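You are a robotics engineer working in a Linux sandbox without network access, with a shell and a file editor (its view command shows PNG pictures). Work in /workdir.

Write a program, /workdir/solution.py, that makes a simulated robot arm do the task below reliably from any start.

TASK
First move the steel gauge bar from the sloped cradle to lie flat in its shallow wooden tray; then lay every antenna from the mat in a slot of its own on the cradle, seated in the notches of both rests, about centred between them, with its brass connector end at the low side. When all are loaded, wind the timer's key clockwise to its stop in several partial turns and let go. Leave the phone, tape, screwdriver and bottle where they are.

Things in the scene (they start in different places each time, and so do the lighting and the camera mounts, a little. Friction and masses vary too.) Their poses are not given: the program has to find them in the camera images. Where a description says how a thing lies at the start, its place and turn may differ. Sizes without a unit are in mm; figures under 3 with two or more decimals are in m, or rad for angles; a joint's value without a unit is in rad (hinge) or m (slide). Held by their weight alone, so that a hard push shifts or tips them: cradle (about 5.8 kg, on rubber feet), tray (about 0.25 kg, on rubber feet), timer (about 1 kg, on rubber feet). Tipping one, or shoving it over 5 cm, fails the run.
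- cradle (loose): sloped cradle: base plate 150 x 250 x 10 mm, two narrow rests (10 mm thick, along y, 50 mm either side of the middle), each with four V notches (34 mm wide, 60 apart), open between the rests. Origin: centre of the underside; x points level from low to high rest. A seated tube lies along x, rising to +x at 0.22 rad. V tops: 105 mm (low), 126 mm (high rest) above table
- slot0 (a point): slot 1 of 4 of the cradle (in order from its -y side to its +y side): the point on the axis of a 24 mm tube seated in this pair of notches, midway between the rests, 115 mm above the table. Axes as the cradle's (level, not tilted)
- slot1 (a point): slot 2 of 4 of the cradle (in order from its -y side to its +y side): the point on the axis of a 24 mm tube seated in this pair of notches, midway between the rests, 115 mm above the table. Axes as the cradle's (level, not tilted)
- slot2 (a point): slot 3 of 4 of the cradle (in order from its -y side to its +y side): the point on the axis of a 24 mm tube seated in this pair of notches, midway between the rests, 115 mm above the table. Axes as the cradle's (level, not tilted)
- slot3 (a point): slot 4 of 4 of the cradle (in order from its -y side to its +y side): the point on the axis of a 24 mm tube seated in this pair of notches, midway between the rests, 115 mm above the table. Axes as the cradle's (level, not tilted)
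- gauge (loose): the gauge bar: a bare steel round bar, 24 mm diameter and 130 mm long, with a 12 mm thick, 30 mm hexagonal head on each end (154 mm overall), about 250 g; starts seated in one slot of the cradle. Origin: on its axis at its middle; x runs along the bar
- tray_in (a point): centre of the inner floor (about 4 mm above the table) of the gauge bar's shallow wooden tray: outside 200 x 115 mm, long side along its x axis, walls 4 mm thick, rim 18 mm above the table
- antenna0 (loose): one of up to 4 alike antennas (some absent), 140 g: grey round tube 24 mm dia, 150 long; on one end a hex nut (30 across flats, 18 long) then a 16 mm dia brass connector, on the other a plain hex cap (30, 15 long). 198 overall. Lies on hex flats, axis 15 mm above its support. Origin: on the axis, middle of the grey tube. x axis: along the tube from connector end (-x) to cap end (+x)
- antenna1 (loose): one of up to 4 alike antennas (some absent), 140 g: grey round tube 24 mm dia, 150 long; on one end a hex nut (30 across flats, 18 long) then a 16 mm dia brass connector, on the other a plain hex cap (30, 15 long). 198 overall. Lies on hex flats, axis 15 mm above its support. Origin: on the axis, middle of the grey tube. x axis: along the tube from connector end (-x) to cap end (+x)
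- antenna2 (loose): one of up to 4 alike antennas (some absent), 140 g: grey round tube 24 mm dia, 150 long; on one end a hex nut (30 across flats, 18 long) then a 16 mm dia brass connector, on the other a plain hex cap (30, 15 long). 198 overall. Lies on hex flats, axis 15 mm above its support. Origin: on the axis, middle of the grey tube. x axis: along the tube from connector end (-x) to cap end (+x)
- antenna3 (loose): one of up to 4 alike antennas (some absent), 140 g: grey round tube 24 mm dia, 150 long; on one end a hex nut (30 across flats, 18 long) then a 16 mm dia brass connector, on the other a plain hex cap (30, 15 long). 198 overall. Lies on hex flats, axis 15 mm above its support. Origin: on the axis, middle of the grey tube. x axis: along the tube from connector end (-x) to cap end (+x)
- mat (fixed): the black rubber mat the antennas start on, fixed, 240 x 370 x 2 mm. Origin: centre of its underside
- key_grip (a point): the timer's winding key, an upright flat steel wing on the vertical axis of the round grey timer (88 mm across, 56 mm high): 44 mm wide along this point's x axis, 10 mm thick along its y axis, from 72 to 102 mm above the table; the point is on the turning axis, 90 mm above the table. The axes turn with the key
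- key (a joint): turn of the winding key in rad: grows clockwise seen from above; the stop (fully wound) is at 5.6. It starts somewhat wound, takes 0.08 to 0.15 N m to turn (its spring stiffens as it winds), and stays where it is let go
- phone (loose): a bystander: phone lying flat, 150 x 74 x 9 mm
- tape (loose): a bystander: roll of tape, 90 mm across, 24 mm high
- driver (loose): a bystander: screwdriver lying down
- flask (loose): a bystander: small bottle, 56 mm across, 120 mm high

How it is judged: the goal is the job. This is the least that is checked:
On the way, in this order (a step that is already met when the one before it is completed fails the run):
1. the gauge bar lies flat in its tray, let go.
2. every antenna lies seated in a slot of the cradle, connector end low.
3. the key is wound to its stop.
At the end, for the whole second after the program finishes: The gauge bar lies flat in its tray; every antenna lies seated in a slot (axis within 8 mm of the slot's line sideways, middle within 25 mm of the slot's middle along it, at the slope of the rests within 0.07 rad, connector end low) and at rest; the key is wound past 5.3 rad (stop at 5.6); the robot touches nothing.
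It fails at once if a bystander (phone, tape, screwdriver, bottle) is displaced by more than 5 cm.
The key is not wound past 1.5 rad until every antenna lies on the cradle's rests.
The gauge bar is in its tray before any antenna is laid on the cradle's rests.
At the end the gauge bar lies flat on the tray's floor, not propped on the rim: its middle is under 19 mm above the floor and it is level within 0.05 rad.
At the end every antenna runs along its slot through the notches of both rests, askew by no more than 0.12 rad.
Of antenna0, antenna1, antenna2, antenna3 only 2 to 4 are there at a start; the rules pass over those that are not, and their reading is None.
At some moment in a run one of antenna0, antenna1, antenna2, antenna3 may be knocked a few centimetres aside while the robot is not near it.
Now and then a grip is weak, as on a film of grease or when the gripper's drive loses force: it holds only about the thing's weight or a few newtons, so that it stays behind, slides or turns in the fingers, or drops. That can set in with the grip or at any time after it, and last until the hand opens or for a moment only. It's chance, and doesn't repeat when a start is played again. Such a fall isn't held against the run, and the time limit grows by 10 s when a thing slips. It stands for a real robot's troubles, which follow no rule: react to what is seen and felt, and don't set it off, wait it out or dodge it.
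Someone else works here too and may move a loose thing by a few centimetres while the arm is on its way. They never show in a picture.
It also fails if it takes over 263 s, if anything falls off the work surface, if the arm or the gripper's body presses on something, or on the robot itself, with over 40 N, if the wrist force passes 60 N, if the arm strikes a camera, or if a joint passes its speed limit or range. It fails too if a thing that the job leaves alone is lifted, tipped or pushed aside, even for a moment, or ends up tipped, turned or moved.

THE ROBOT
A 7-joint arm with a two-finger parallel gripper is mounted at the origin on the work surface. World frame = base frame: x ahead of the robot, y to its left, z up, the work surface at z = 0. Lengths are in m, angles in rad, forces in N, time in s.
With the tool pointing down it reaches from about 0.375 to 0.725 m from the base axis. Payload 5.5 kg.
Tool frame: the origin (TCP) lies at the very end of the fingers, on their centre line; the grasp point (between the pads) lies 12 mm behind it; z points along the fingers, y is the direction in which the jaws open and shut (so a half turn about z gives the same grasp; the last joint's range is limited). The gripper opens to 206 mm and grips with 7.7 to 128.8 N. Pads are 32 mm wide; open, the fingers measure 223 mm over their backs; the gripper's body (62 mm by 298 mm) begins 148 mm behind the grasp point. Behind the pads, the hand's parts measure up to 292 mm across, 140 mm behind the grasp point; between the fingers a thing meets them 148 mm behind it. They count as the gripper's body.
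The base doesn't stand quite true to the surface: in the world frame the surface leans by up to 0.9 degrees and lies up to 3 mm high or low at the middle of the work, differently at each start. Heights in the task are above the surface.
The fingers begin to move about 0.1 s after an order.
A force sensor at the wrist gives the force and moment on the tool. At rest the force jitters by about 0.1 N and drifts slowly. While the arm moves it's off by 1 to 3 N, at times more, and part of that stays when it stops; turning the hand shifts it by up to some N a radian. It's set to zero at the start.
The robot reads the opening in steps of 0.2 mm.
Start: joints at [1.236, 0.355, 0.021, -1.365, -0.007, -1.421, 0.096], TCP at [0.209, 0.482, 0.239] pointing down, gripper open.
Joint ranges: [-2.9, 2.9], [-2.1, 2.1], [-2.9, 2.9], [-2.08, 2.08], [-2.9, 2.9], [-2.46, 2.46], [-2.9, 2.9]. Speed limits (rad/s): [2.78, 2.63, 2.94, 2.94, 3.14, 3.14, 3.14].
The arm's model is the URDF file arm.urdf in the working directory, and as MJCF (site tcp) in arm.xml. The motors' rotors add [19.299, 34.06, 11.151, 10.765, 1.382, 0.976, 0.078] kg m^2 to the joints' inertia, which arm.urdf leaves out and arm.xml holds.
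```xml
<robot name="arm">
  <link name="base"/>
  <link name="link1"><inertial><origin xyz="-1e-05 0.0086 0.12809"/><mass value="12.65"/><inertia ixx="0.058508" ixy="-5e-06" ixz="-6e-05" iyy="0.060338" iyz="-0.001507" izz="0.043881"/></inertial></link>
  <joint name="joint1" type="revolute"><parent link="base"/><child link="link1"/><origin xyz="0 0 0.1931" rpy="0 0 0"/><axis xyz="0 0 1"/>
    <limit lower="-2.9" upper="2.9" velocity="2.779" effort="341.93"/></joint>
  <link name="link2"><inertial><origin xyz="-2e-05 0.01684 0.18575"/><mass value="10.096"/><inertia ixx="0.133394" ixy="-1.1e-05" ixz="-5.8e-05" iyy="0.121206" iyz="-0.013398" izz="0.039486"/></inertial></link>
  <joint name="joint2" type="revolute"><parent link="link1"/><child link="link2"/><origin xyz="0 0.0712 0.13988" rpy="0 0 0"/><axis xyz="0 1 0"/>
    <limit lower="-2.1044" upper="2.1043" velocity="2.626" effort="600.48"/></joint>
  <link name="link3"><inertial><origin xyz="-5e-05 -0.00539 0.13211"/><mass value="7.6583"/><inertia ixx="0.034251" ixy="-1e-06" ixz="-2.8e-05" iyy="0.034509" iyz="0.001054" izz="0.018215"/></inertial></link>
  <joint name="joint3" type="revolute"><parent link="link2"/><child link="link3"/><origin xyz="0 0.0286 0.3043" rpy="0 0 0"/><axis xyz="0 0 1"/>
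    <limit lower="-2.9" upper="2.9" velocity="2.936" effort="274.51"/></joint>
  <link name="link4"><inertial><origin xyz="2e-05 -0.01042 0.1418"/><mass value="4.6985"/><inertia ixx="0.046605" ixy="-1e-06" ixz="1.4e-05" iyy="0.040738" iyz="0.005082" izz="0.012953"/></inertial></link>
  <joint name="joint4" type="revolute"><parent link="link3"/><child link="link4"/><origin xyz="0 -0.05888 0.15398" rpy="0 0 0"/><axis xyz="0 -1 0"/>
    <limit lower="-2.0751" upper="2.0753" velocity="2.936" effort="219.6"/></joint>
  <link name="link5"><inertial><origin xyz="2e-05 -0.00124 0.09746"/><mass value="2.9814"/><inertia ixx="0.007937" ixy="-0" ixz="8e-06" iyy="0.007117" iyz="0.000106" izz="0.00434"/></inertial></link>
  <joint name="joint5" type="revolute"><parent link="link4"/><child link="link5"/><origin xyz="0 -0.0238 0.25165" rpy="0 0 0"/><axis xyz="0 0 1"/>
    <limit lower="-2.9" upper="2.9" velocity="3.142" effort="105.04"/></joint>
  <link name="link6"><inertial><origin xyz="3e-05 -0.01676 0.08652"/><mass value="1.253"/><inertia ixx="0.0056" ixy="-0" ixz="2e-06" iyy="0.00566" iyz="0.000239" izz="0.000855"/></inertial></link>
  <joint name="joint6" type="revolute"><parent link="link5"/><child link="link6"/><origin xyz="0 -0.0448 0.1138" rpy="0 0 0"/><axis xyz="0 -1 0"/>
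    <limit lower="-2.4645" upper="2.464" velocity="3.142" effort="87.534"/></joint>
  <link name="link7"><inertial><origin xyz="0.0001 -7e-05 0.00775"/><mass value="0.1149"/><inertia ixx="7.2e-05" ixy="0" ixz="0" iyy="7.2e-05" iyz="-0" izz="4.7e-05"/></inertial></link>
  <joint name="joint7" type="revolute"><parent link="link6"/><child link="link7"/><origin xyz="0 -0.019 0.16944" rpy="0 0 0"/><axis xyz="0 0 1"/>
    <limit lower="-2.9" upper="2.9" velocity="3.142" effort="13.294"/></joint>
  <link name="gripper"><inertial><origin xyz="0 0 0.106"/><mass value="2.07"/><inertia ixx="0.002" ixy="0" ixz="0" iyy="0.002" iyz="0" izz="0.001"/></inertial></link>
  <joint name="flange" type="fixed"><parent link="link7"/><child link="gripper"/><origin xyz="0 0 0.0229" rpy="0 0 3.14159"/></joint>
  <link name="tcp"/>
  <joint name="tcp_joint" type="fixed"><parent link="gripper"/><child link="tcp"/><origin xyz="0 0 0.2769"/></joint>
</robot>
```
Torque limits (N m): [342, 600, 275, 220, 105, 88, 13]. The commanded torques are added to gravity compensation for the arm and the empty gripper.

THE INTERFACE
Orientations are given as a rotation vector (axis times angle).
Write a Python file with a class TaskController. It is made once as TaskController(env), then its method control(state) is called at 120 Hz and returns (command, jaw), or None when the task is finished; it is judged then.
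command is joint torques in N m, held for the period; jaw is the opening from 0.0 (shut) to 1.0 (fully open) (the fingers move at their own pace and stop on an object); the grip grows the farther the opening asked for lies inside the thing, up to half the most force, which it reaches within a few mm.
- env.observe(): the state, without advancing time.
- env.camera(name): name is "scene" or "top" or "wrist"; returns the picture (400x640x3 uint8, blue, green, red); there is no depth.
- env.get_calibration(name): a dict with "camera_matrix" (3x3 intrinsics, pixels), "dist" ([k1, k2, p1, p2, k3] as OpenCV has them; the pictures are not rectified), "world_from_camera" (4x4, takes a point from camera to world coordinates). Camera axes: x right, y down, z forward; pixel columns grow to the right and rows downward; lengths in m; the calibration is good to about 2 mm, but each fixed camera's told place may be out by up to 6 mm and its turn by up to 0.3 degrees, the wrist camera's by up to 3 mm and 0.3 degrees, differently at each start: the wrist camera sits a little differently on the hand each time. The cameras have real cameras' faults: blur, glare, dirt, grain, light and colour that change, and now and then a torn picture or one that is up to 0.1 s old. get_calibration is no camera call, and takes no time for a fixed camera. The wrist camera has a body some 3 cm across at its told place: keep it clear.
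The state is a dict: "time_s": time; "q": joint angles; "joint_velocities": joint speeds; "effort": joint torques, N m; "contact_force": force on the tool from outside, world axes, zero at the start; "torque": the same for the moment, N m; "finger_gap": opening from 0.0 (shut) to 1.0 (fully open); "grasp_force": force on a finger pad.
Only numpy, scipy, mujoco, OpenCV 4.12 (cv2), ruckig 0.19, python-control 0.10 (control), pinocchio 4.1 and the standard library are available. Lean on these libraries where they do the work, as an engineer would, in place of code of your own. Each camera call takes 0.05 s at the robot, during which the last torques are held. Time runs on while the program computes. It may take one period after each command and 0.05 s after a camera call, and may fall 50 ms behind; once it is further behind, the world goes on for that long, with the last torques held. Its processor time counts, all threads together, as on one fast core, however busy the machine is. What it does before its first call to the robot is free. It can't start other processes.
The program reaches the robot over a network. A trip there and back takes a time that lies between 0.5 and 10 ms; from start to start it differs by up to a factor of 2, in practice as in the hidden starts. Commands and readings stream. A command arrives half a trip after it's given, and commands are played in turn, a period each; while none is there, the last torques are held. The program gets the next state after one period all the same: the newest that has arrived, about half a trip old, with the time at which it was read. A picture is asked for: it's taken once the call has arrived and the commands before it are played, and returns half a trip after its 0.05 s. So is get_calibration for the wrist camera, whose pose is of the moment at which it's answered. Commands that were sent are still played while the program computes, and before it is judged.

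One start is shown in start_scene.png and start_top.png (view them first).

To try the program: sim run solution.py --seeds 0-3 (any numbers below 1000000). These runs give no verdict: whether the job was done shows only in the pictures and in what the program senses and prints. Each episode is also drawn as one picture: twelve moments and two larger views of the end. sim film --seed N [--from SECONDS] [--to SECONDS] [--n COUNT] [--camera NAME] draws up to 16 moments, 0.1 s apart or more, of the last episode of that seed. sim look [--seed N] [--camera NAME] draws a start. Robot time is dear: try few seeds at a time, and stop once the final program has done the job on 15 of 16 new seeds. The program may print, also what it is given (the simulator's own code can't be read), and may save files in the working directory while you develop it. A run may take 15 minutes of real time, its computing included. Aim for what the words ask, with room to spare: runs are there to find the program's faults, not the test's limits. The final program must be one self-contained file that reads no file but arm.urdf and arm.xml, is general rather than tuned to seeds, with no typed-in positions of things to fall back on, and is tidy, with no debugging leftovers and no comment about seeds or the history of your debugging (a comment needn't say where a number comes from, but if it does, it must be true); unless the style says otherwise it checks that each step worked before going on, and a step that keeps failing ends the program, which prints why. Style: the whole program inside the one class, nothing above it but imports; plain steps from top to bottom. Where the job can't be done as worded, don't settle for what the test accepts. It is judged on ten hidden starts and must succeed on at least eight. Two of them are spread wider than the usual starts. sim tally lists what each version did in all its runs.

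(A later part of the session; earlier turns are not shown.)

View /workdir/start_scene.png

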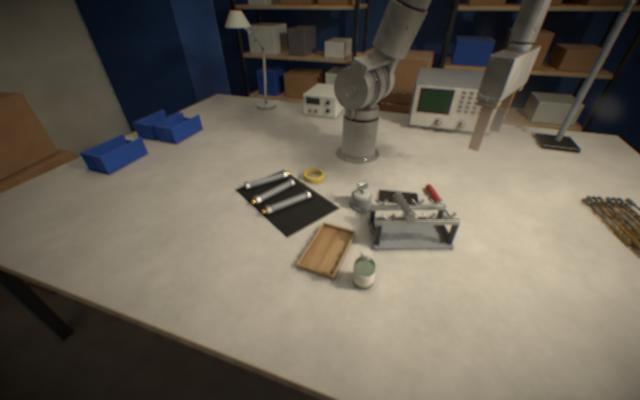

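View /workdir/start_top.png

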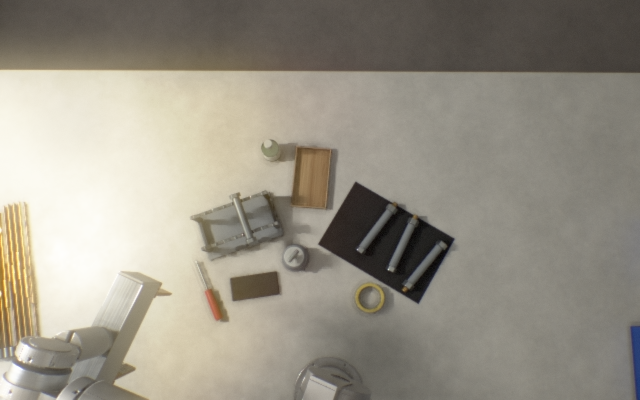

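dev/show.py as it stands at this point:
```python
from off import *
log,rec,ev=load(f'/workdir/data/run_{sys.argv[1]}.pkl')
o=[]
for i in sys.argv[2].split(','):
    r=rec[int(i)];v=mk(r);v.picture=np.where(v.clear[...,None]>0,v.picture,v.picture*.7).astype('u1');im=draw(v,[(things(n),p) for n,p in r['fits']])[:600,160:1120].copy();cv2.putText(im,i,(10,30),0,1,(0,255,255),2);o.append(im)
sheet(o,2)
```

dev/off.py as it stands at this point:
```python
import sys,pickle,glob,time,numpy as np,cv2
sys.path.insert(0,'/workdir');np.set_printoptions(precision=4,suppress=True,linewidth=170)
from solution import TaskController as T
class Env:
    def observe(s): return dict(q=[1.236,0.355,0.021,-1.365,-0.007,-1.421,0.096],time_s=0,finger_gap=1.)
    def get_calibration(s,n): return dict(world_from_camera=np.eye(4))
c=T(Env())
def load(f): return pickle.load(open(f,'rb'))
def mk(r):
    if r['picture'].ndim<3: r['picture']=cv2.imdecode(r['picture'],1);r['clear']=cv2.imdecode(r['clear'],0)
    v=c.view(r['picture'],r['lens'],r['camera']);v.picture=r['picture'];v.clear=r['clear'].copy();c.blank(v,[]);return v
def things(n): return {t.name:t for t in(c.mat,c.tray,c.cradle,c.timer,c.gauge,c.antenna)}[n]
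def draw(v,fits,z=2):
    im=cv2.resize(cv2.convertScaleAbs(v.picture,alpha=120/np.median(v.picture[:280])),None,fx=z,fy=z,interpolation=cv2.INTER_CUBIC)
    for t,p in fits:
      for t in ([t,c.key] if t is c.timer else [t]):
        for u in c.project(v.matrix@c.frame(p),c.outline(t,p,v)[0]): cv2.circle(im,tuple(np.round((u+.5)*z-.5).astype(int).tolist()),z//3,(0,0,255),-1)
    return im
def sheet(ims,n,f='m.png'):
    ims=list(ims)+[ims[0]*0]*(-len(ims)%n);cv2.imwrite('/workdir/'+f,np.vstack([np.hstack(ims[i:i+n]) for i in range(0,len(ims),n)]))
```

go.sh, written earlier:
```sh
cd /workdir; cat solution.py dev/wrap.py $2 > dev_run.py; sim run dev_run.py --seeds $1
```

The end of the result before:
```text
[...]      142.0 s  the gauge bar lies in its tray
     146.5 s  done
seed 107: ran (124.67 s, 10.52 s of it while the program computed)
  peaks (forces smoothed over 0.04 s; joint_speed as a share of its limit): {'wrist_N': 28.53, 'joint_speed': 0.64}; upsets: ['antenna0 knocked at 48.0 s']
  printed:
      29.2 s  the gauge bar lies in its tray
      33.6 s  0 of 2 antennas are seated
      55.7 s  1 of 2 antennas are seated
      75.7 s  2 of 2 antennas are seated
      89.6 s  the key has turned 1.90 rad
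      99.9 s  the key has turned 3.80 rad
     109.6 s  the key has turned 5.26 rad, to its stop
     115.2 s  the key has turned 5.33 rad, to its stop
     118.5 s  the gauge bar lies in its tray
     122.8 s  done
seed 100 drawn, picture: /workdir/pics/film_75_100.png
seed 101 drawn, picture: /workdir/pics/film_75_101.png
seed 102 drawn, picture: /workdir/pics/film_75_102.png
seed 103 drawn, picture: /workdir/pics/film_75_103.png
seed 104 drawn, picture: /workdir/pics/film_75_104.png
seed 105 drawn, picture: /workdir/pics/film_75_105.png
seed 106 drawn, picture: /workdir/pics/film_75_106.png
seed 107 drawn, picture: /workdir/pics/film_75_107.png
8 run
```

```bash
cd /workdir; cat dev/ends.py; python dev/ends.py 100 107; sim film --seed 102 --from 68 --to 92 --n 16 --camera wrist
```

View /workdir/m.png

```text
import cv2,glob,sys,os,numpy as np
o=[]
for s in range(int(sys.argv[1]),int(sys.argv[2])+1):
    f=max(glob.glob(f'/workdir/pics/film_*_{s}.png'),key=os.path.getmtime);im=cv2.imread(f)
    a=im[675:1010,:600].copy();cv2.putText(a,str(s),(10,50),0,1,(0,0,255),2)
    o.append(np.hstack([a,cv2.resize(im[450:675,900:1200][60:200,50:250],(400,335),interpolation=cv2.INTER_CUBIC)]))
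o+=[o[0]*0]*(len(o)%2);cv2.imwrite('/workdir/m.png',np.vstack([np.hstack(o[i:i+2]) for i in range(0,len(o),2)]))
picture: /workdir/pics/part_1_102.png
```

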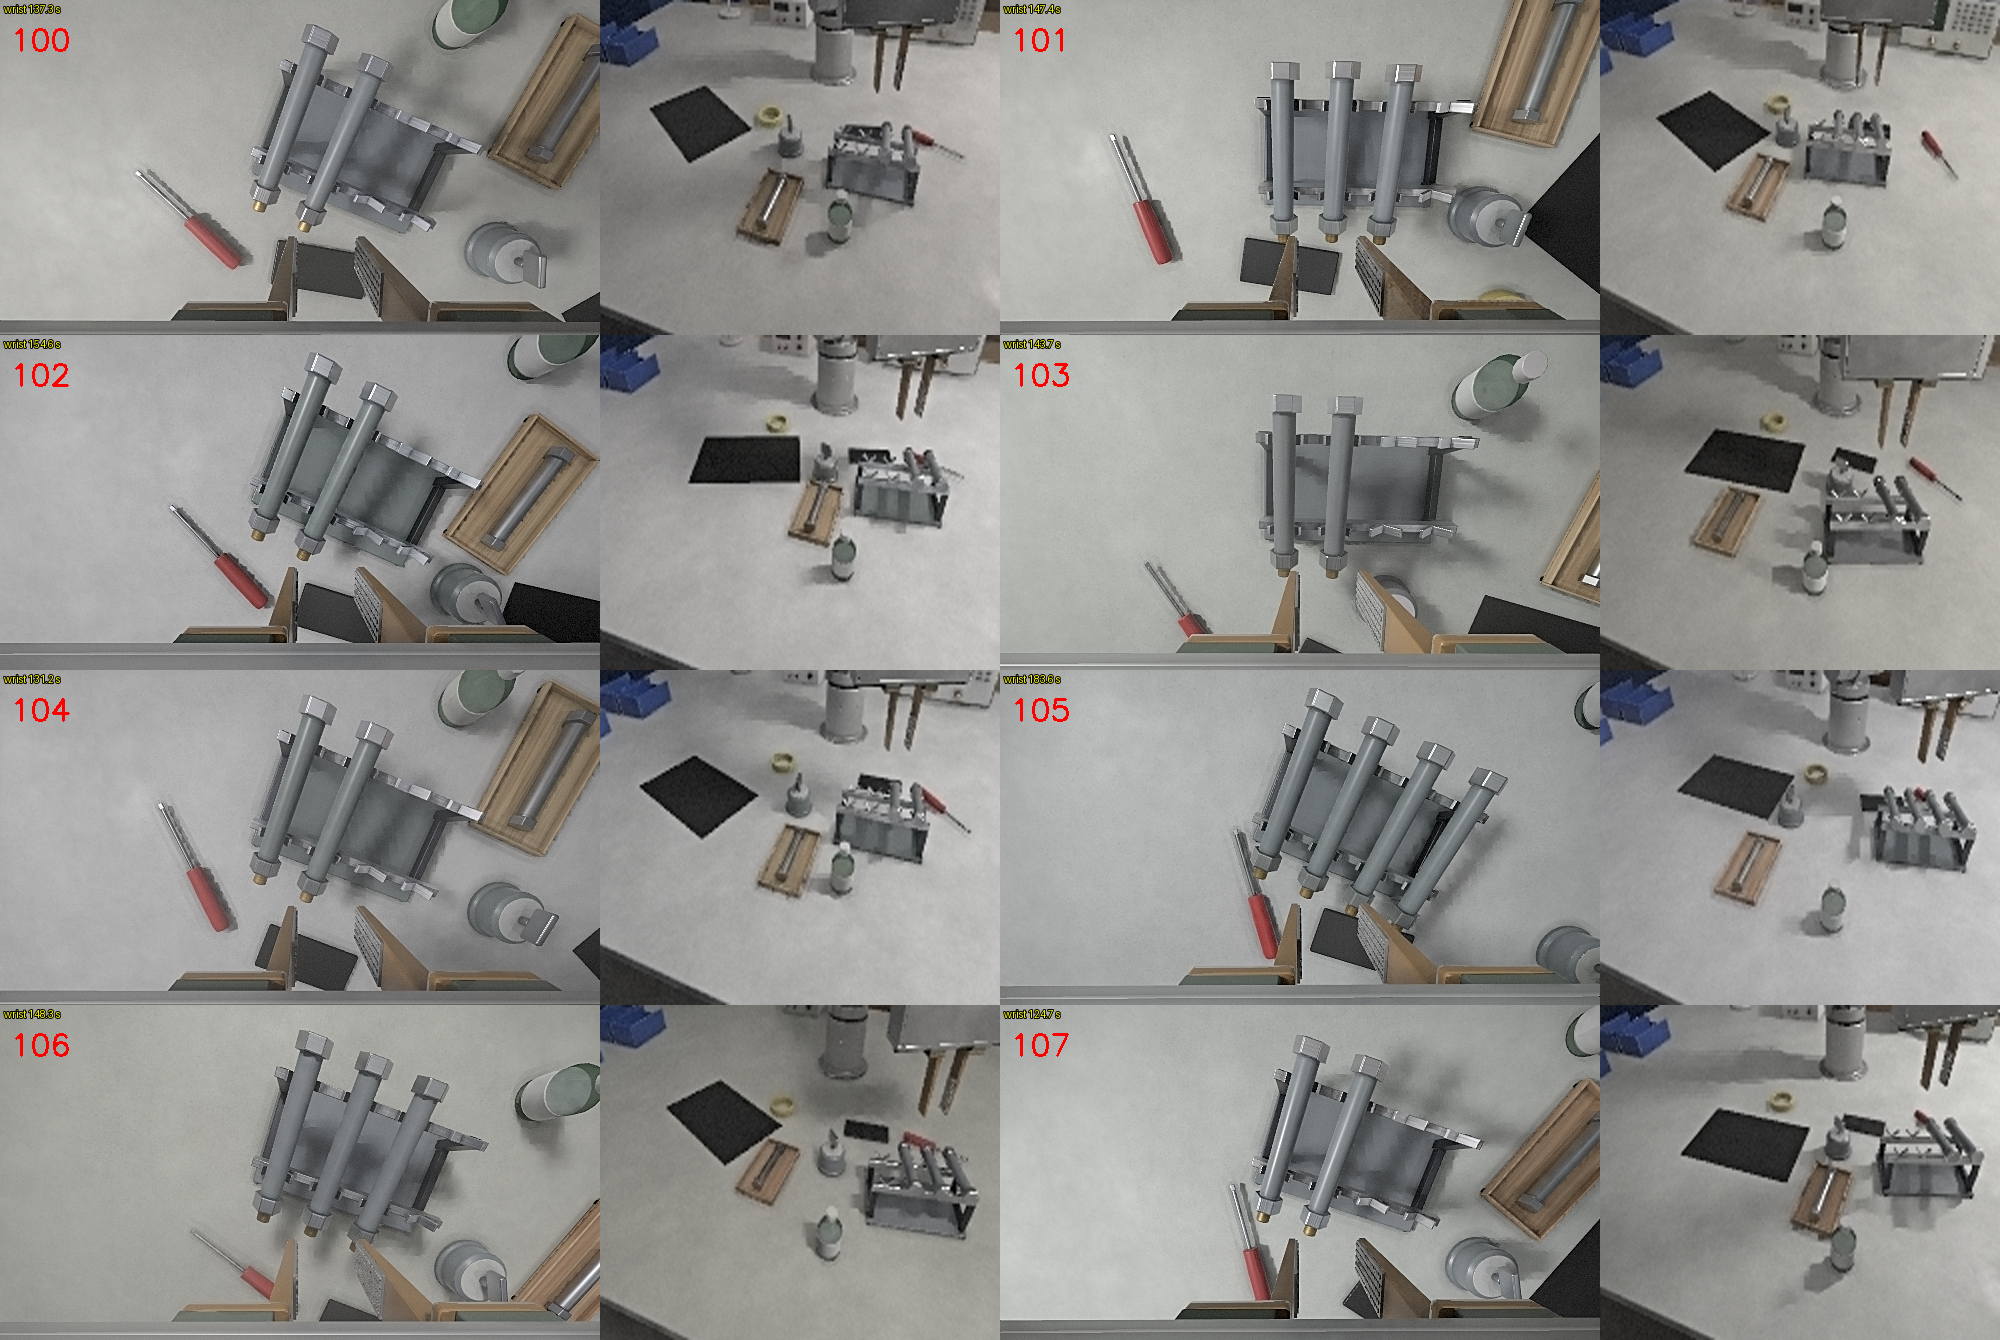

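View /workdir/pics/part_1_102.png

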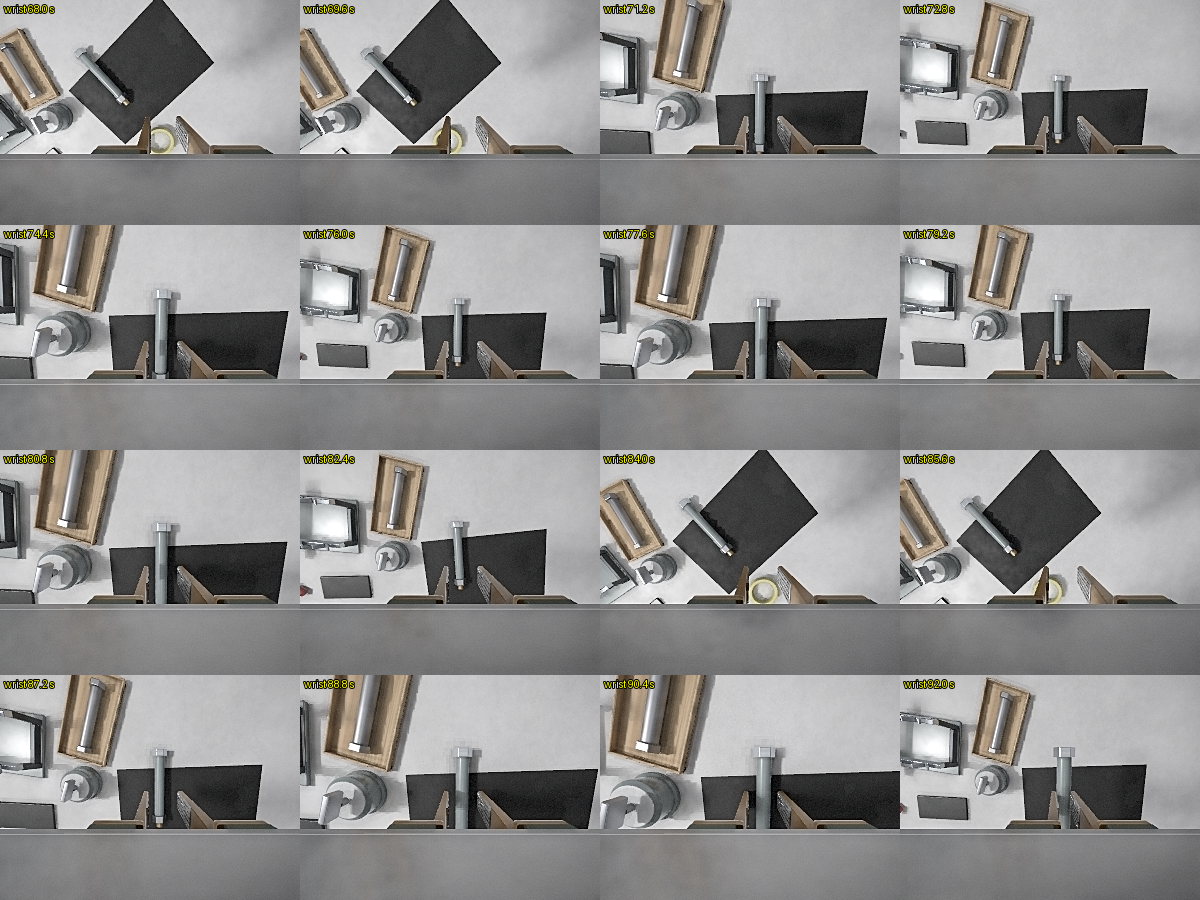

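```bash
cd /workdir; cat > dev/stop.py <<'E'
_W=TaskController
class TaskController(_W):
    def say(s,t):
        super().say(t)
        if t.startswith('1 of'): raise RuntimeError('dev stop')
E
rm data/run_*; sh dev/go.sh 103 dev/stop.py;sh dev/go.sh 100 dev/stop.py; for f in data/run_*.txt; do echo $f; sed -n '/0 of/,$p' $f | grep -v "  bar"| cut -c1-200; done
```

```text
seed 103: ran (73.45 s, 13.5 s of it while the program computed)
  peaks (forces smoothed over 0.04 s; joint_speed as a share of its limit): {'wrist_N': 7.61, 'joint_speed': 0.64}; upsets: ['tray was moved 18 mm at 20.3 s', 'antenna3 knocked at 21.9 s']
  printed:
    tag 46478a16
      32.2 s  the gauge bar lies in its tray
      36.9 s  0 of 2 antennas are seated
      70.2 s  1 of 2 antennas are seated
      70.2 s  stopped: dev stop
seed 103 drawn, picture: /workdir/pics/film_76_103.png
1 run
seed 100: ran (67.4 s, 12.03 s of it while the program computed)
  peaks (forces smoothed over 0.04 s; joint_speed as a share of its limit): {'wrist_N': 7.99, 'joint_speed': 0.64}; upsets: ['antenna3 knocked at 7.6 s']
  printed:
    tag eefbcae4
      30.4 s  the gauge bar lies in its tray
      35.2 s  0 of 2 antennas are seated
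      64.3 s  1 of 2 antennas are seated
      64.3 s  stopped: dev stop
seed 100 drawn, picture: /workdir/pics/film_77_100.png
1 run
data/run_46478a16.txt
  36.9 SAY 0 of 2 antennas are seated
  36.9 grip {'merit': np.float64(0.009049999999999999), 'offset': np.float64(0.0), 'gap': np.float64(0.05), 'cramped': np.False_, 'free_side': np.int64(-1)}
  40.4 find antenna [ 0.4327 -0.0807  0.0135  6.2199 -0.0051] 0.45 [14]
  44.7 hold False 1 -0.000 0.011 0.00 antenna [ 0.4327 -0.0807  0.201  -0.0633 -0.0051] 0.0 [15]
  47.2 hold False 1 -0.000 0.011 0.00 antenna [0.5954 0.3254 0.184  0.3443 0.22  ] 0.0 [16]
  47.2 find cradle [ 0.6263  0.2428 -0.001   0.3459  0.    ] 0.228 [16]
  50.1 move stopped [ 0.5981  0.3283  0.1027  0.3459  0.22   -0.    ] goal [0.5981 0.3283 0.0913 0.3459 0.22  ] F [-0.2248 -2.1329  7.0732] M [-0.5239  0.1915 -0.2904]
  53.9 find cradle [ 0.6259  0.2403 -0.0027  0.3457  0.    ] 0.179 [17, 18]
  53.9 seated [ 0.0012  0.0918  0.1141 -0.0017  0.2299]
  53.9 astray []
  56.8 find cradle [ 0.6264  0.2404 -0.0037  0.3459  0.    ] 0.235 [19, 20]
  60.9 find cradle [ 0.626   0.2406 -0.0032  0.3462  0.    ] 0.243 [21, 22]
  65.4 find tray [ 0.7045 -0.1478 -0.0042  0.0383  0.    ] 0.558 [23, 24]
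  70.2 bars antenna [ 0.4583 -0.4546  0.0138  3.1545 -0.0099] 0.257 [25, 26]
  70.2 SAY 1 of 2 antennas are seated
  70.2 SAY stopped: dev stop
data/run_eefbcae4.txt
  35.2 SAY 0 of 2 antennas are seated
  35.2 grip {'merit': np.float64(0.009049999999999999), 'offset': np.float64(0.0), 'gap': np.float64(0.05), 'cramped': np.False_, 'free_side': np.int64(-1)}
  38.2 find antenna [ 0.4369 -0.4619  0.0186  5.6746  0.001 ] 0.504 [14]
  42.5 hold False 1 -0.000 0.011 0.00 antenna [ 0.4369 -0.4619  0.201  -0.6086  0.001 ] 0.0 [15]
  45.8 hold False 1 -0.000 0.011 0.00 antenna [0.5422 0.3189 0.1848 0.0135 0.22  ] 0.0 [16]
  45.8 find cradle [ 0.5434  0.2294 -0.0002  0.0165  0.    ] 0.249 [16]
  48.5 move stopped [0.5443 0.3195 0.1042 0.0165 0.22   0.    ] goal [0.5443 0.3195 0.1041 0.0165 0.22  ] F [-2.7616 -0.3322  5.2156] M [-0.1821  0.7955 -0.1481]
  52.4 find cradle [0.5433 0.2286 0.0003 0.0156 0.    ] 0.182 [17, 18]
  52.4 seated [0.0005 0.0913 0.1126 0.0002 0.2135]
  52.4 astray []
  55.3 find cradle [ 0.5433  0.2286 -0.0002  0.0163  0.    ] 0.244 [19, 20]
  59.7 find cradle [0.5433 0.2286 0.     0.0151 0.    ] 0.249 [21, 22]
  64.3 find tray [ 0.7196 -0.0173 -0.0003 -0.0417  0.    ] 0.483 [23, 24]
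  64.3 bars antenna [ 0.6146 -0.2406  0.0142  2.3605  0.0153] 0.419 [23, 24]
  64.3 SAY 1 of 2 antennas are seated
  64.3 SAY stopped: dev stop
```

```bash
cd /workdir; cp data/run_46478a16.pkl data/old/e_run_46478a16.pkl; cp data/run_eefbcae4.pkl data/old/e_run_eefbcae4.pkl; for f in data/run_*.txt; do sed -n '/lies in its tray/,/0 of/p' $f | cut -c1-120; done; python dev/show.py 46478a16 12,13,25,26; cp m.png m1.png; python dev/show.py eefbcae4 12,13,23,24
```

View /workdir/m1.png

View /workdir/m.png

```text
  32.2 SAY the gauge bar lies in its tray
  36.9 find mat [ 0.4516 -0.2176 -0.0067  0.086   0.    ] 0.682 [12, 13]
  36.9    bar antenna [ 0.4582 -0.4545  0.0135  3.1377  0.0195] 0.253
  36.9    bar antenna [ 0.4322 -0.081   0.0136  6.2305 -0.0038] 0.486
  36.9    bar antenna [ 0.4405 -0.4548  0.0133  3.1243  0.0484] 0.185
  36.9    bar antenna [ 0.4148 -0.0799  0.0139  3.0826 -0.0084] 0.191
  36.9    bar antenna [ 0.4763 -0.4547  0.0128  0.0155  0.0237] 0.206
  36.9    bar antenna [ 0.4472 -0.0816  0.0136 -0.0554 -0.0028] 0.219
  36.9    bar antenna [ 0.4322 -0.081   0.0136  6.2309 -0.0061] 0.486
  36.9    bar antenna [ 0.4582 -0.4552  0.0126  3.1367  0.0223] 0.251
  36.9    bar antenna [ 0.4323 -0.081   0.0135  6.2307 -0.0051] 0.486
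  36.9    bar gauge bar [ 0.4449 -0.0816  0.0137  6.222  -0.0062] 0.254
  36.9    bar antenna [ 0.4582 -0.4546  0.0133  3.1353  0.0245] 0.253
  36.9    bar gauge bar [ 0.4481 -0.4541  0.0143  3.1279  0.0356] 0.176
  36.9 bars antenna [ 0.4323 -0.081   0.0135  6.2307 -0.0051] 0.486 [12, 13]
  36.9 bars antenna [ 0.4582 -0.4546  0.0133  3.1353  0.0245] 0.253 [12, 13]
  36.9 SAY 0 of 2 antennas are seated
  30.4 SAY the gauge bar lies in its tray
  35.2 find mat [ 0.4506 -0.4189 -0.0024 -0.5749  0.    ] 0.687 [12, 13]
  35.2    bar antenna [ 0.6034 -0.2554  0.0089  2.3448  0.0095] 0.158
  35.2    bar antenna [ 0.4361 -0.4617  0.0186  5.6748 -0.0078] 0.514
  35.2    bar antenna [ 0.6152 -0.2422  0.013   2.3582  0.0007] 0.397
  35.2    bar antenna [ 0.436  -0.4616  0.0187  5.6757  0.0017] 0.515
  35.2    bar antenna [ 0.4214 -0.4516  0.0177  2.5392 -0.0224] 0.236
  35.2    bar antenna [ 0.436  -0.4616  0.0186  5.6761  0.001 ] 0.514
  35.2    bar gauge bar [ 0.4466 -0.4689  0.0186  5.6772 -0.0003] 0.211
  35.2    bar antenna [ 0.6151 -0.2423  0.0133  2.3571 -0.0014] 0.399
  35.2 bars antenna [ 0.436  -0.4616  0.0186  5.6761  0.001 ] 0.514 [12, 13]
  35.2 bars antenna [ 0.6151 -0.2423  0.0133  2.3571 -0.0014] 0.399 [12, 13]
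  35.2 SAY 0 of 2 antennas are seated
```

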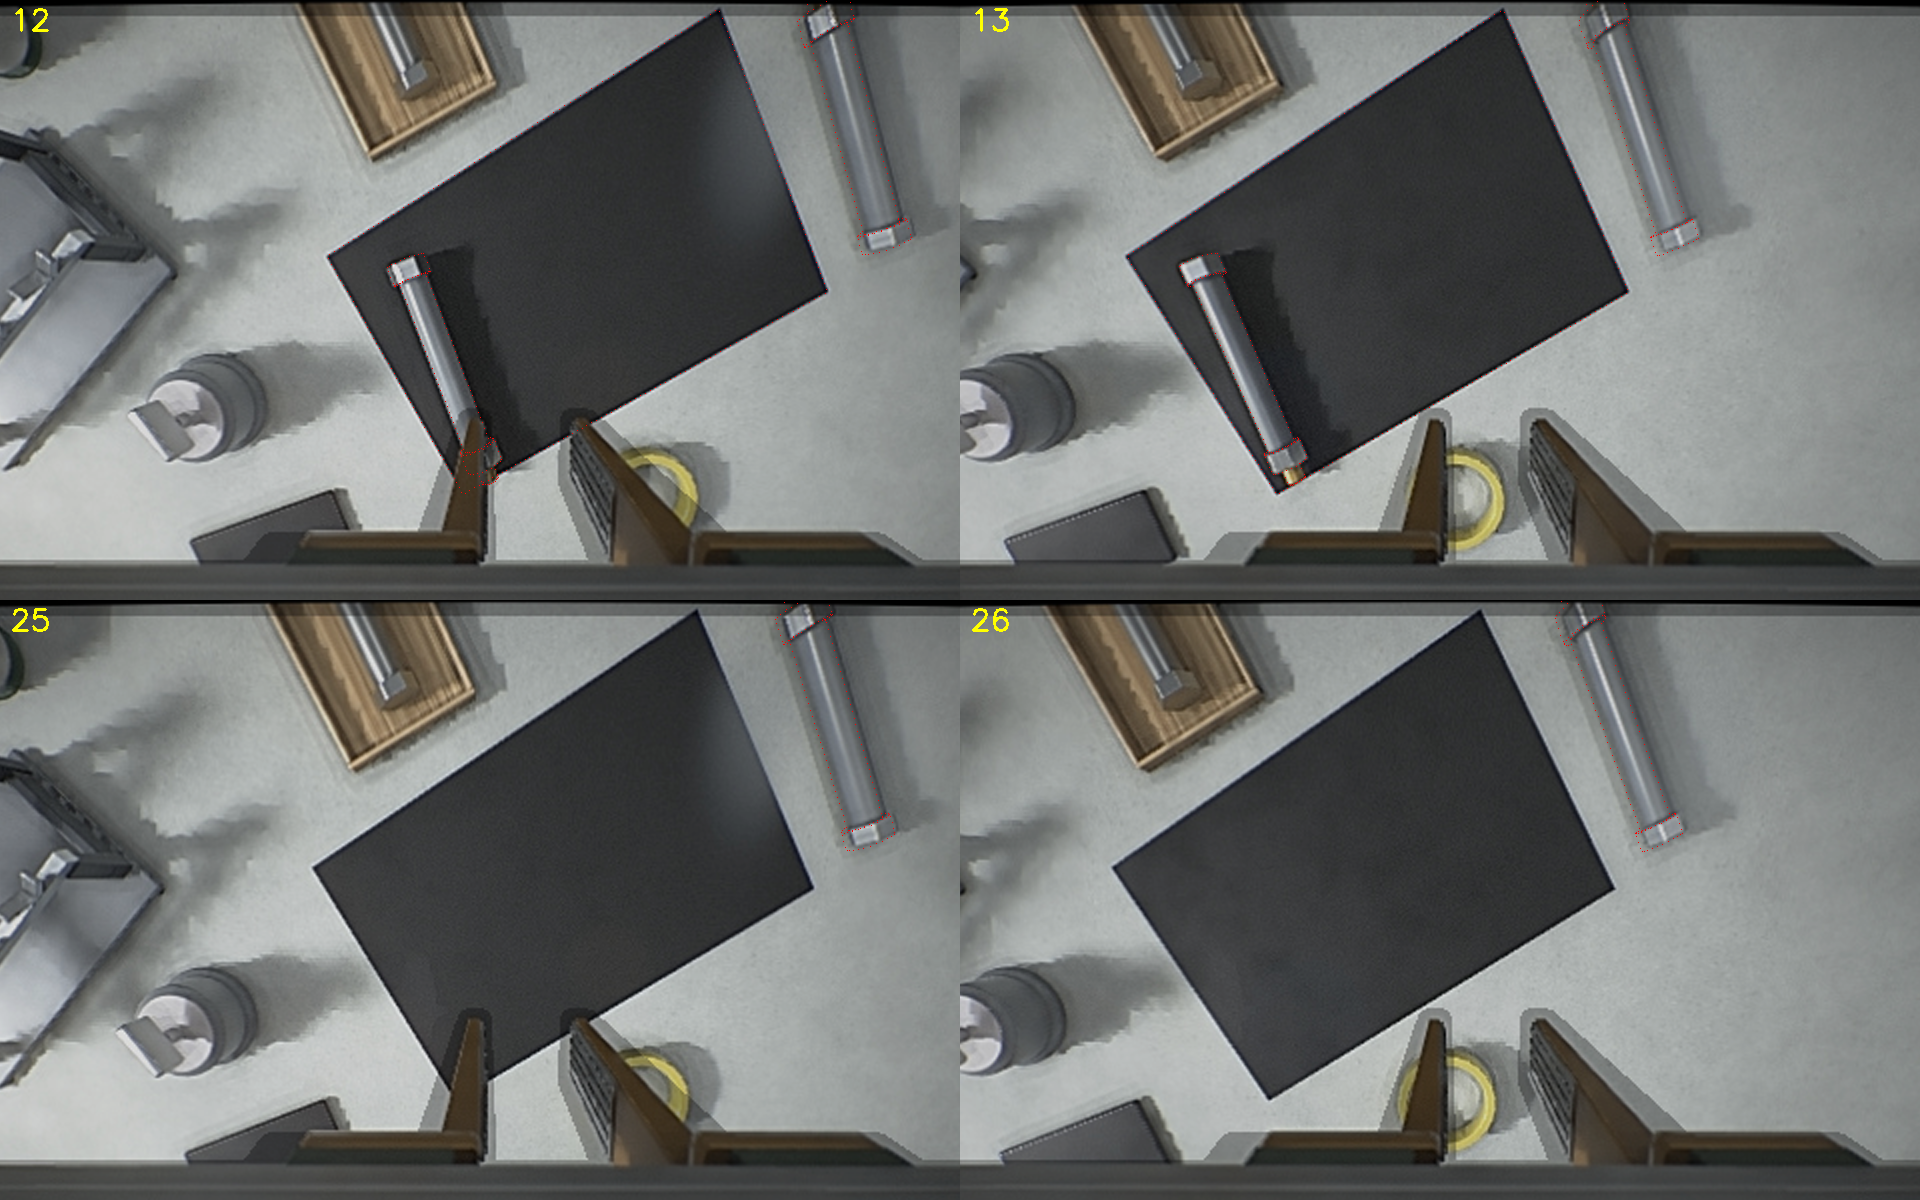

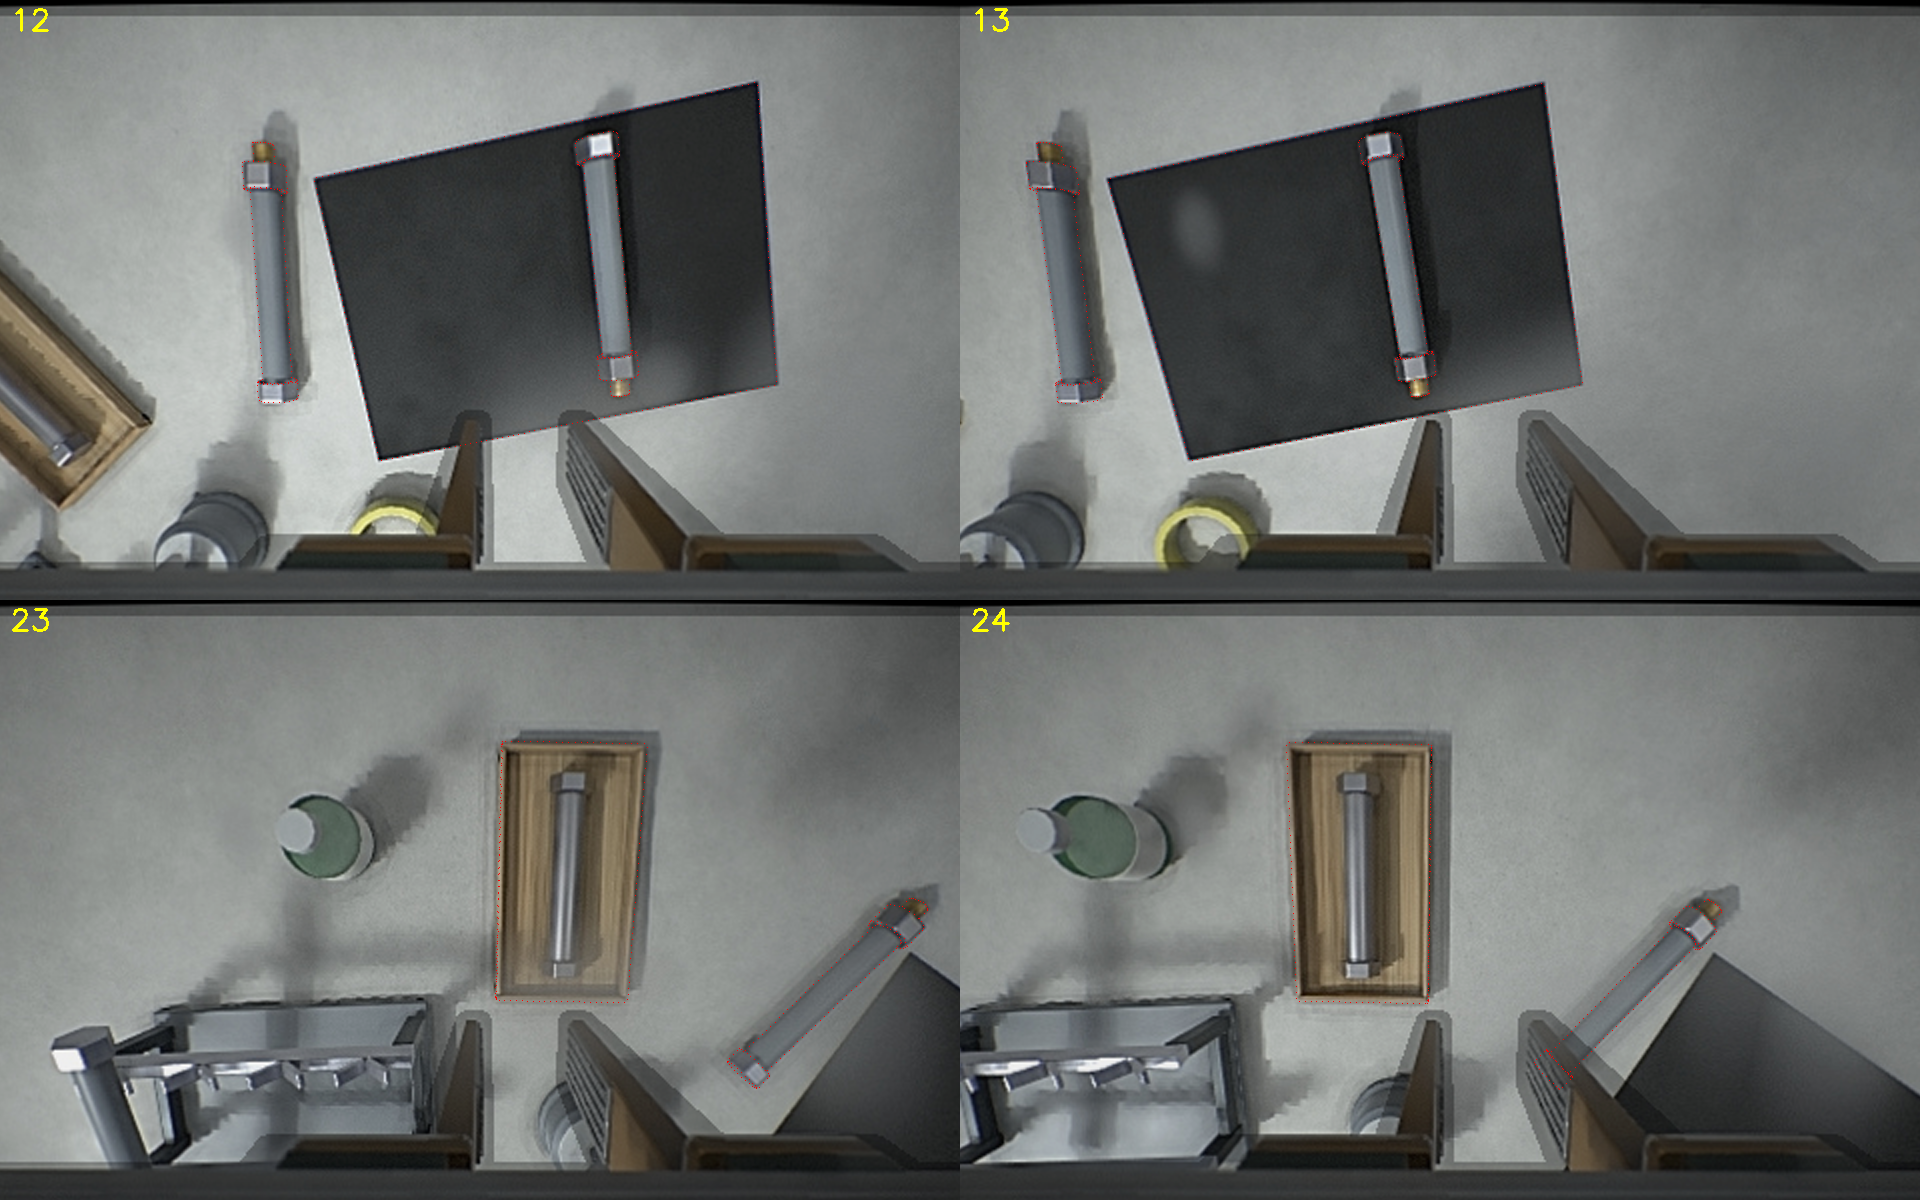

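```bash
cd /workdir; cat > dev/t12.py <<'E'
from off import *
fs=sorted(glob.glob('data/full/*'))+sorted(glob.glob('data/short/*'))
true=[4,3,3,4,3,4,3,3,3,4,4,4,4,2,4,2,3,3,3,2,4,3,2,4,3,2,4,3,3,2,2,4,2,2]
items=[(f,1,n) for f,n in zip(fs,true)]+[(f,0,n) for f,n in (('data/old/e_run_46478a16.pkl',2),('data/old/e_run_eefbcae4.pkl',2),('data/old/d_run_255a5210.pkl',2),('data/old/d_run_444c4363.pkl',2),('data/old/d_run_574c1900.pkl',3))]
lo=[];hi=[]
for f,i,n in items:
    r=load(f)[1];vs=[mk(r[i]),mk(r[i+1])];c.find_on_table(c.mat,vs);t=time.time()
    spots=c.grid((0,0,.017),.17,.004);spots=c.apply(c.frame(c.mat.pose),spots[abs(spots[:,0])<.07])
    turns=[(y,0) for y in np.arange(0,np.pi,.06)]
    L=[]
    for g in c.peaks(c.scan(c.antenna,vs[:1],spots,turns,1),spots,turns,8):
        p,s=c.refine(c.antenna,g,vs[:1],[0,1,3],(1,0))
        if not any(c.overlap(p,q) for q,_ in L): L.append((p,s))
    s=sorted([x for _,x in L],reverse=True)+[0];print(n,np.round(s,2),round(time.time()-t,2));lo.append(s[n-1]);hi.append(s[n])
print(np.sort(lo)[:6],np.sort(hi)[-6:])
E
python dev/t12.py
```

```text
4 [0.44 0.44 0.43 0.41 0.29 0.26 0.2  0.  ] 0.3
3 [0.44 0.43 0.43 0.34 0.33 0.27 0.  ] 0.28
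3 [0.49 0.48 0.44 0.37 0.36 0.32 0.  ] 0.27
4 [0.43 0.43 0.41 0.4  0.27 0.27 0.22 0.  ] 0.32
3 [0.46 0.43 0.4  0.27 0.25 0.24 0.  ] 0.3
4 [0.47 0.43 0.43 0.39 0.34 0.3  0.3  0.  ] 0.3
3 [0.45 0.43 0.43 0.29 0.28 0.26 0.  ] 0.32
3 [0.46 0.45 0.44 0.34 0.31 0.28 0.  ] 0.29
3 [0.43 0.41 0.4  0.27 0.26 0.24 0.  ] 0.33
4 [0.46 0.45 0.43 0.42 0.34 0.29 0.23 0.  ] 0.3
4 [0.43 0.38 0.37 0.36 0.25 0.  ] 0.3
4 [0.46 0.46 0.42 0.38 0.36 0.3  0.  ] 0.31
4 [0.46 0.46 0.45 0.45 0.31 0.26 0.  ] 0.31
2 [0.44 0.43 0.27 0.27 0.26 0.  ] 0.29
4 [0.48 0.47 0.45 0.44 0.31 0.29 0.28 0.  ] 0.29
2 [0.41 0.33 0.29 0.2  0.15 0.  ] 0.28
3 [0.46 0.44 0.43 0.3  0.29 0.29 0.27 0.  ] 0.28
3 [0.44 0.43 0.37 0.24 0.23 0.2  0.  ] 0.28
3 [0.48 0.48 0.45 0.26 0.23 0.  ] 0.28
2 [0.47 0.4  0.37 0.23 0.22 0.  ] 0.27
4 [0.48 0.47 0.43 0.42 0.25 0.  ] 0.28
3 [0.42 0.41 0.39 0.28 0.27 0.25 0.  ] 0.35
2 [0.49 0.47 0.31 0.27 0.25 0.  ] 0.31
4 [0.46 0.46 0.45 0.41 0.34 0.  ] 0.28
3 [0.46 0.41 0.37 0.32 0.26 0.25 0.  ] 0.31
2 [0.37 0.37 0.22 0.19 0.  ] 0.28
4 [0.46 0.45 0.43 0.4  0.25 0.  ] 0.29
3 [0.46 0.45 0.44 0.29 0.25 0.25 0.  ] 0.28
3 [0.44 0.44 0.37 0.26 0.  ] 0.29
2 [0.47 0.45 0.25 0.24 0.21 0.  ] 0.32
2 [0.43 0.42 0.31 0.26 0.26 0.  ] 0.39
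4 [0.45 0.44 0.42 0.4  0.33 0.24 0.  ] 0.3
2 [0.46 0.44 0.29 0.26 0.  ] 0.27
2 [0.46 0.42 0.28 0.22 0.  ] 0.3
2 [0.44 0.41 0.29 0.26 0.25 0.  ] 0.32
2 [0.41 0.38 0.23 0.21 0.21 0.  ] 0.29
2 [0.43 0.39 0.26 0.26 0.24 0.  ] 0.3
2 [0.42 0.42 0.38 0.24 0.  ] 0.26
3 [0.48 0.47 0.45 0.29 0.26 0.  ] 0.27
[0.331  0.3586 0.3663 0.3671 0.3722 0.3728] [0.3426 0.3436 0.3569 0.3676 0.3682 0.378 ]
```

```bash
cd /workdir; python - <<'E'
s=open('dev/t12.py').read()
a=s.index("    L=[]");b=s.index("    s=sorted")
s=s[:a]+'''    L=[]
    for g in c.peaks(c.scan(c.antenna,vs[:1],spots,turns,1),spots,turns,8):
        p,s=max((c.refine(c.antenna,g+(0,0,0,y,0),vs[:1],[0,1,3],(1,0)) for y in (0,np.pi)),key=lambda f:f[1])
        s=c.rate_bar(c.antenna,p,vs[:1])
        L.append((p,s))
        if s>.28: c.hide(vs[0],c.antenna,p)
'''+s[b:]
s=s.replace("c.find_on_table(c.mat,vs);","c.find_on_table(c.mat,vs);c.table=0;")
open('dev/t12.py','w').write(s)
E
python dev/t12.py
```

```text
4 [0.43 0.42 0.34 0.27 0.21 0.12 0.12 0.11 0.  ] 0.34
3 [0.5  0.48 0.47 0.15 0.11 0.1  0.1  0.08 0.  ] 0.36
3 [0.53 0.5  0.5  0.15 0.15 0.11 0.08 0.04 0.  ] 0.37
4 [0.45 0.41 0.35 0.31 0.15 0.08 0.05 0.02 0.  ] 0.36
3 [0.51 0.49 0.45 0.14 0.08 0.06 0.02 0.01 0.  ] 0.36
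4 [0.5  0.49 0.48 0.34 0.15 0.12 0.09 0.07 0.  ] 0.35
3 [0.46 0.42 0.28 0.15 0.09 0.09 0.05 0.01 0.  ] 0.34
3 [0.51 0.51 0.47 0.15 0.12 0.09 0.08 0.04 0.  ] 0.35
3 [0.47 0.47 0.46 0.14 0.07 0.06 0.06 0.03 0.  ] 0.38
4 [0.51 0.49 0.45 0.38 0.15 0.13 0.08 0.07 0.  ] 0.34
4 [0.48 0.46 0.28 0.23 0.21 0.15 0.12 0.05 0.  ] 0.37
4 [0.49 0.47 0.46 0.23 0.14 0.14 0.14 0.13 0.  ] 0.38
4 [0.5  0.49 0.47 0.33 0.15 0.11 0.1  0.07 0.  ] 0.37
2 [0.48 0.45 0.14 0.08 0.08 0.08 0.07 0.05 0.  ] 0.36
4 [0.52 0.5  0.49 0.36 0.16 0.11 0.07 0.07 0.  ] 0.4
2 [0.48 0.32 0.15 0.12 0.09 0.06 0.04 0.03 0.  ] 0.35
3 [0.49 0.34 0.33 0.15 0.14 0.11 0.1  0.09 0.  ] 0.34
3 [0.46 0.33 0.25 0.17 0.14 0.12 0.09 0.08 0.  ] 0.34
3 [0.5  0.49 0.44 0.13 0.06 0.06 0.05 0.02 0.  ] 0.35
2 [0.52 0.44 0.15 0.14 0.13 0.08 0.03 0.02 0.  ] 0.37
4 [0.51 0.51 0.5  0.5  0.1  0.06 0.05 0.03 0.  ] 0.39
3 [0.47 0.46 0.45 0.14 0.09 0.08 0.05 0.04 0.  ] 0.36
2 [0.55 0.53 0.14 0.13 0.12 0.07 0.05 0.02 0.  ] 0.35
4 [0.5  0.5  0.48 0.44 0.15 0.13 0.13 0.05 0.  ] 0.38
3 [0.5  0.5  0.26 0.17 0.14 0.13 0.06 0.06 0.  ] 0.33
2 [0.25 0.25 0.25 0.24 0.18 0.18 0.1  0.1  0.  ] 0.35
4 [0.53 0.51 0.49 0.44 0.07 0.05 0.03 0.01 0.  ] 0.34
3 [0.53 0.5  0.49 0.16 0.09 0.08 0.07 0.02 0.  ] 0.34
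3 [0.49 0.48 0.27 0.23 0.16 0.05 0.05 0.03 0.  ] 0.36
2 [0.51 0.33 0.13 0.11 0.1  0.06 0.05 0.05 0.  ] 0.37
2 [0.49 0.33 0.16 0.1  0.08 0.07 0.04 0.02 0.  ] 0.38
4 [0.51 0.49 0.48 0.48 0.15 0.14 0.13 0.03 0.  ] 0.33
2 [0.52 0.52 0.15 0.08 0.08 0.03 0.02 0.02 0.  ] 0.3
2 [0.5  0.47 0.13 0.13 0.06 0.04 0.03 0.03 0.  ] 0.36
2 [0.36 0.28 0.2  0.14 0.14 0.1  0.1  0.05 0.  ] 0.35
2 [0.45 0.45 0.16 0.12 0.09 0.04 0.03 0.02 0.  ] 0.32
2 [0.51 0.25 0.19 0.13 0.06 0.05 0.03 0.02 0.  ] 0.37
2 [0.48 0.32 0.14 0.14 0.04 0.03 0.01 0.01 0.  ] 0.34
3 [0.5  0.5  0.49 0.15 0.1  0.08 0.07 0.05 0.  ] 0.33
[0.2322 0.2339 0.247  0.2474 0.255  0.2595] [0.1941 0.2001 0.2066 0.212  0.2304 0.2471]
```

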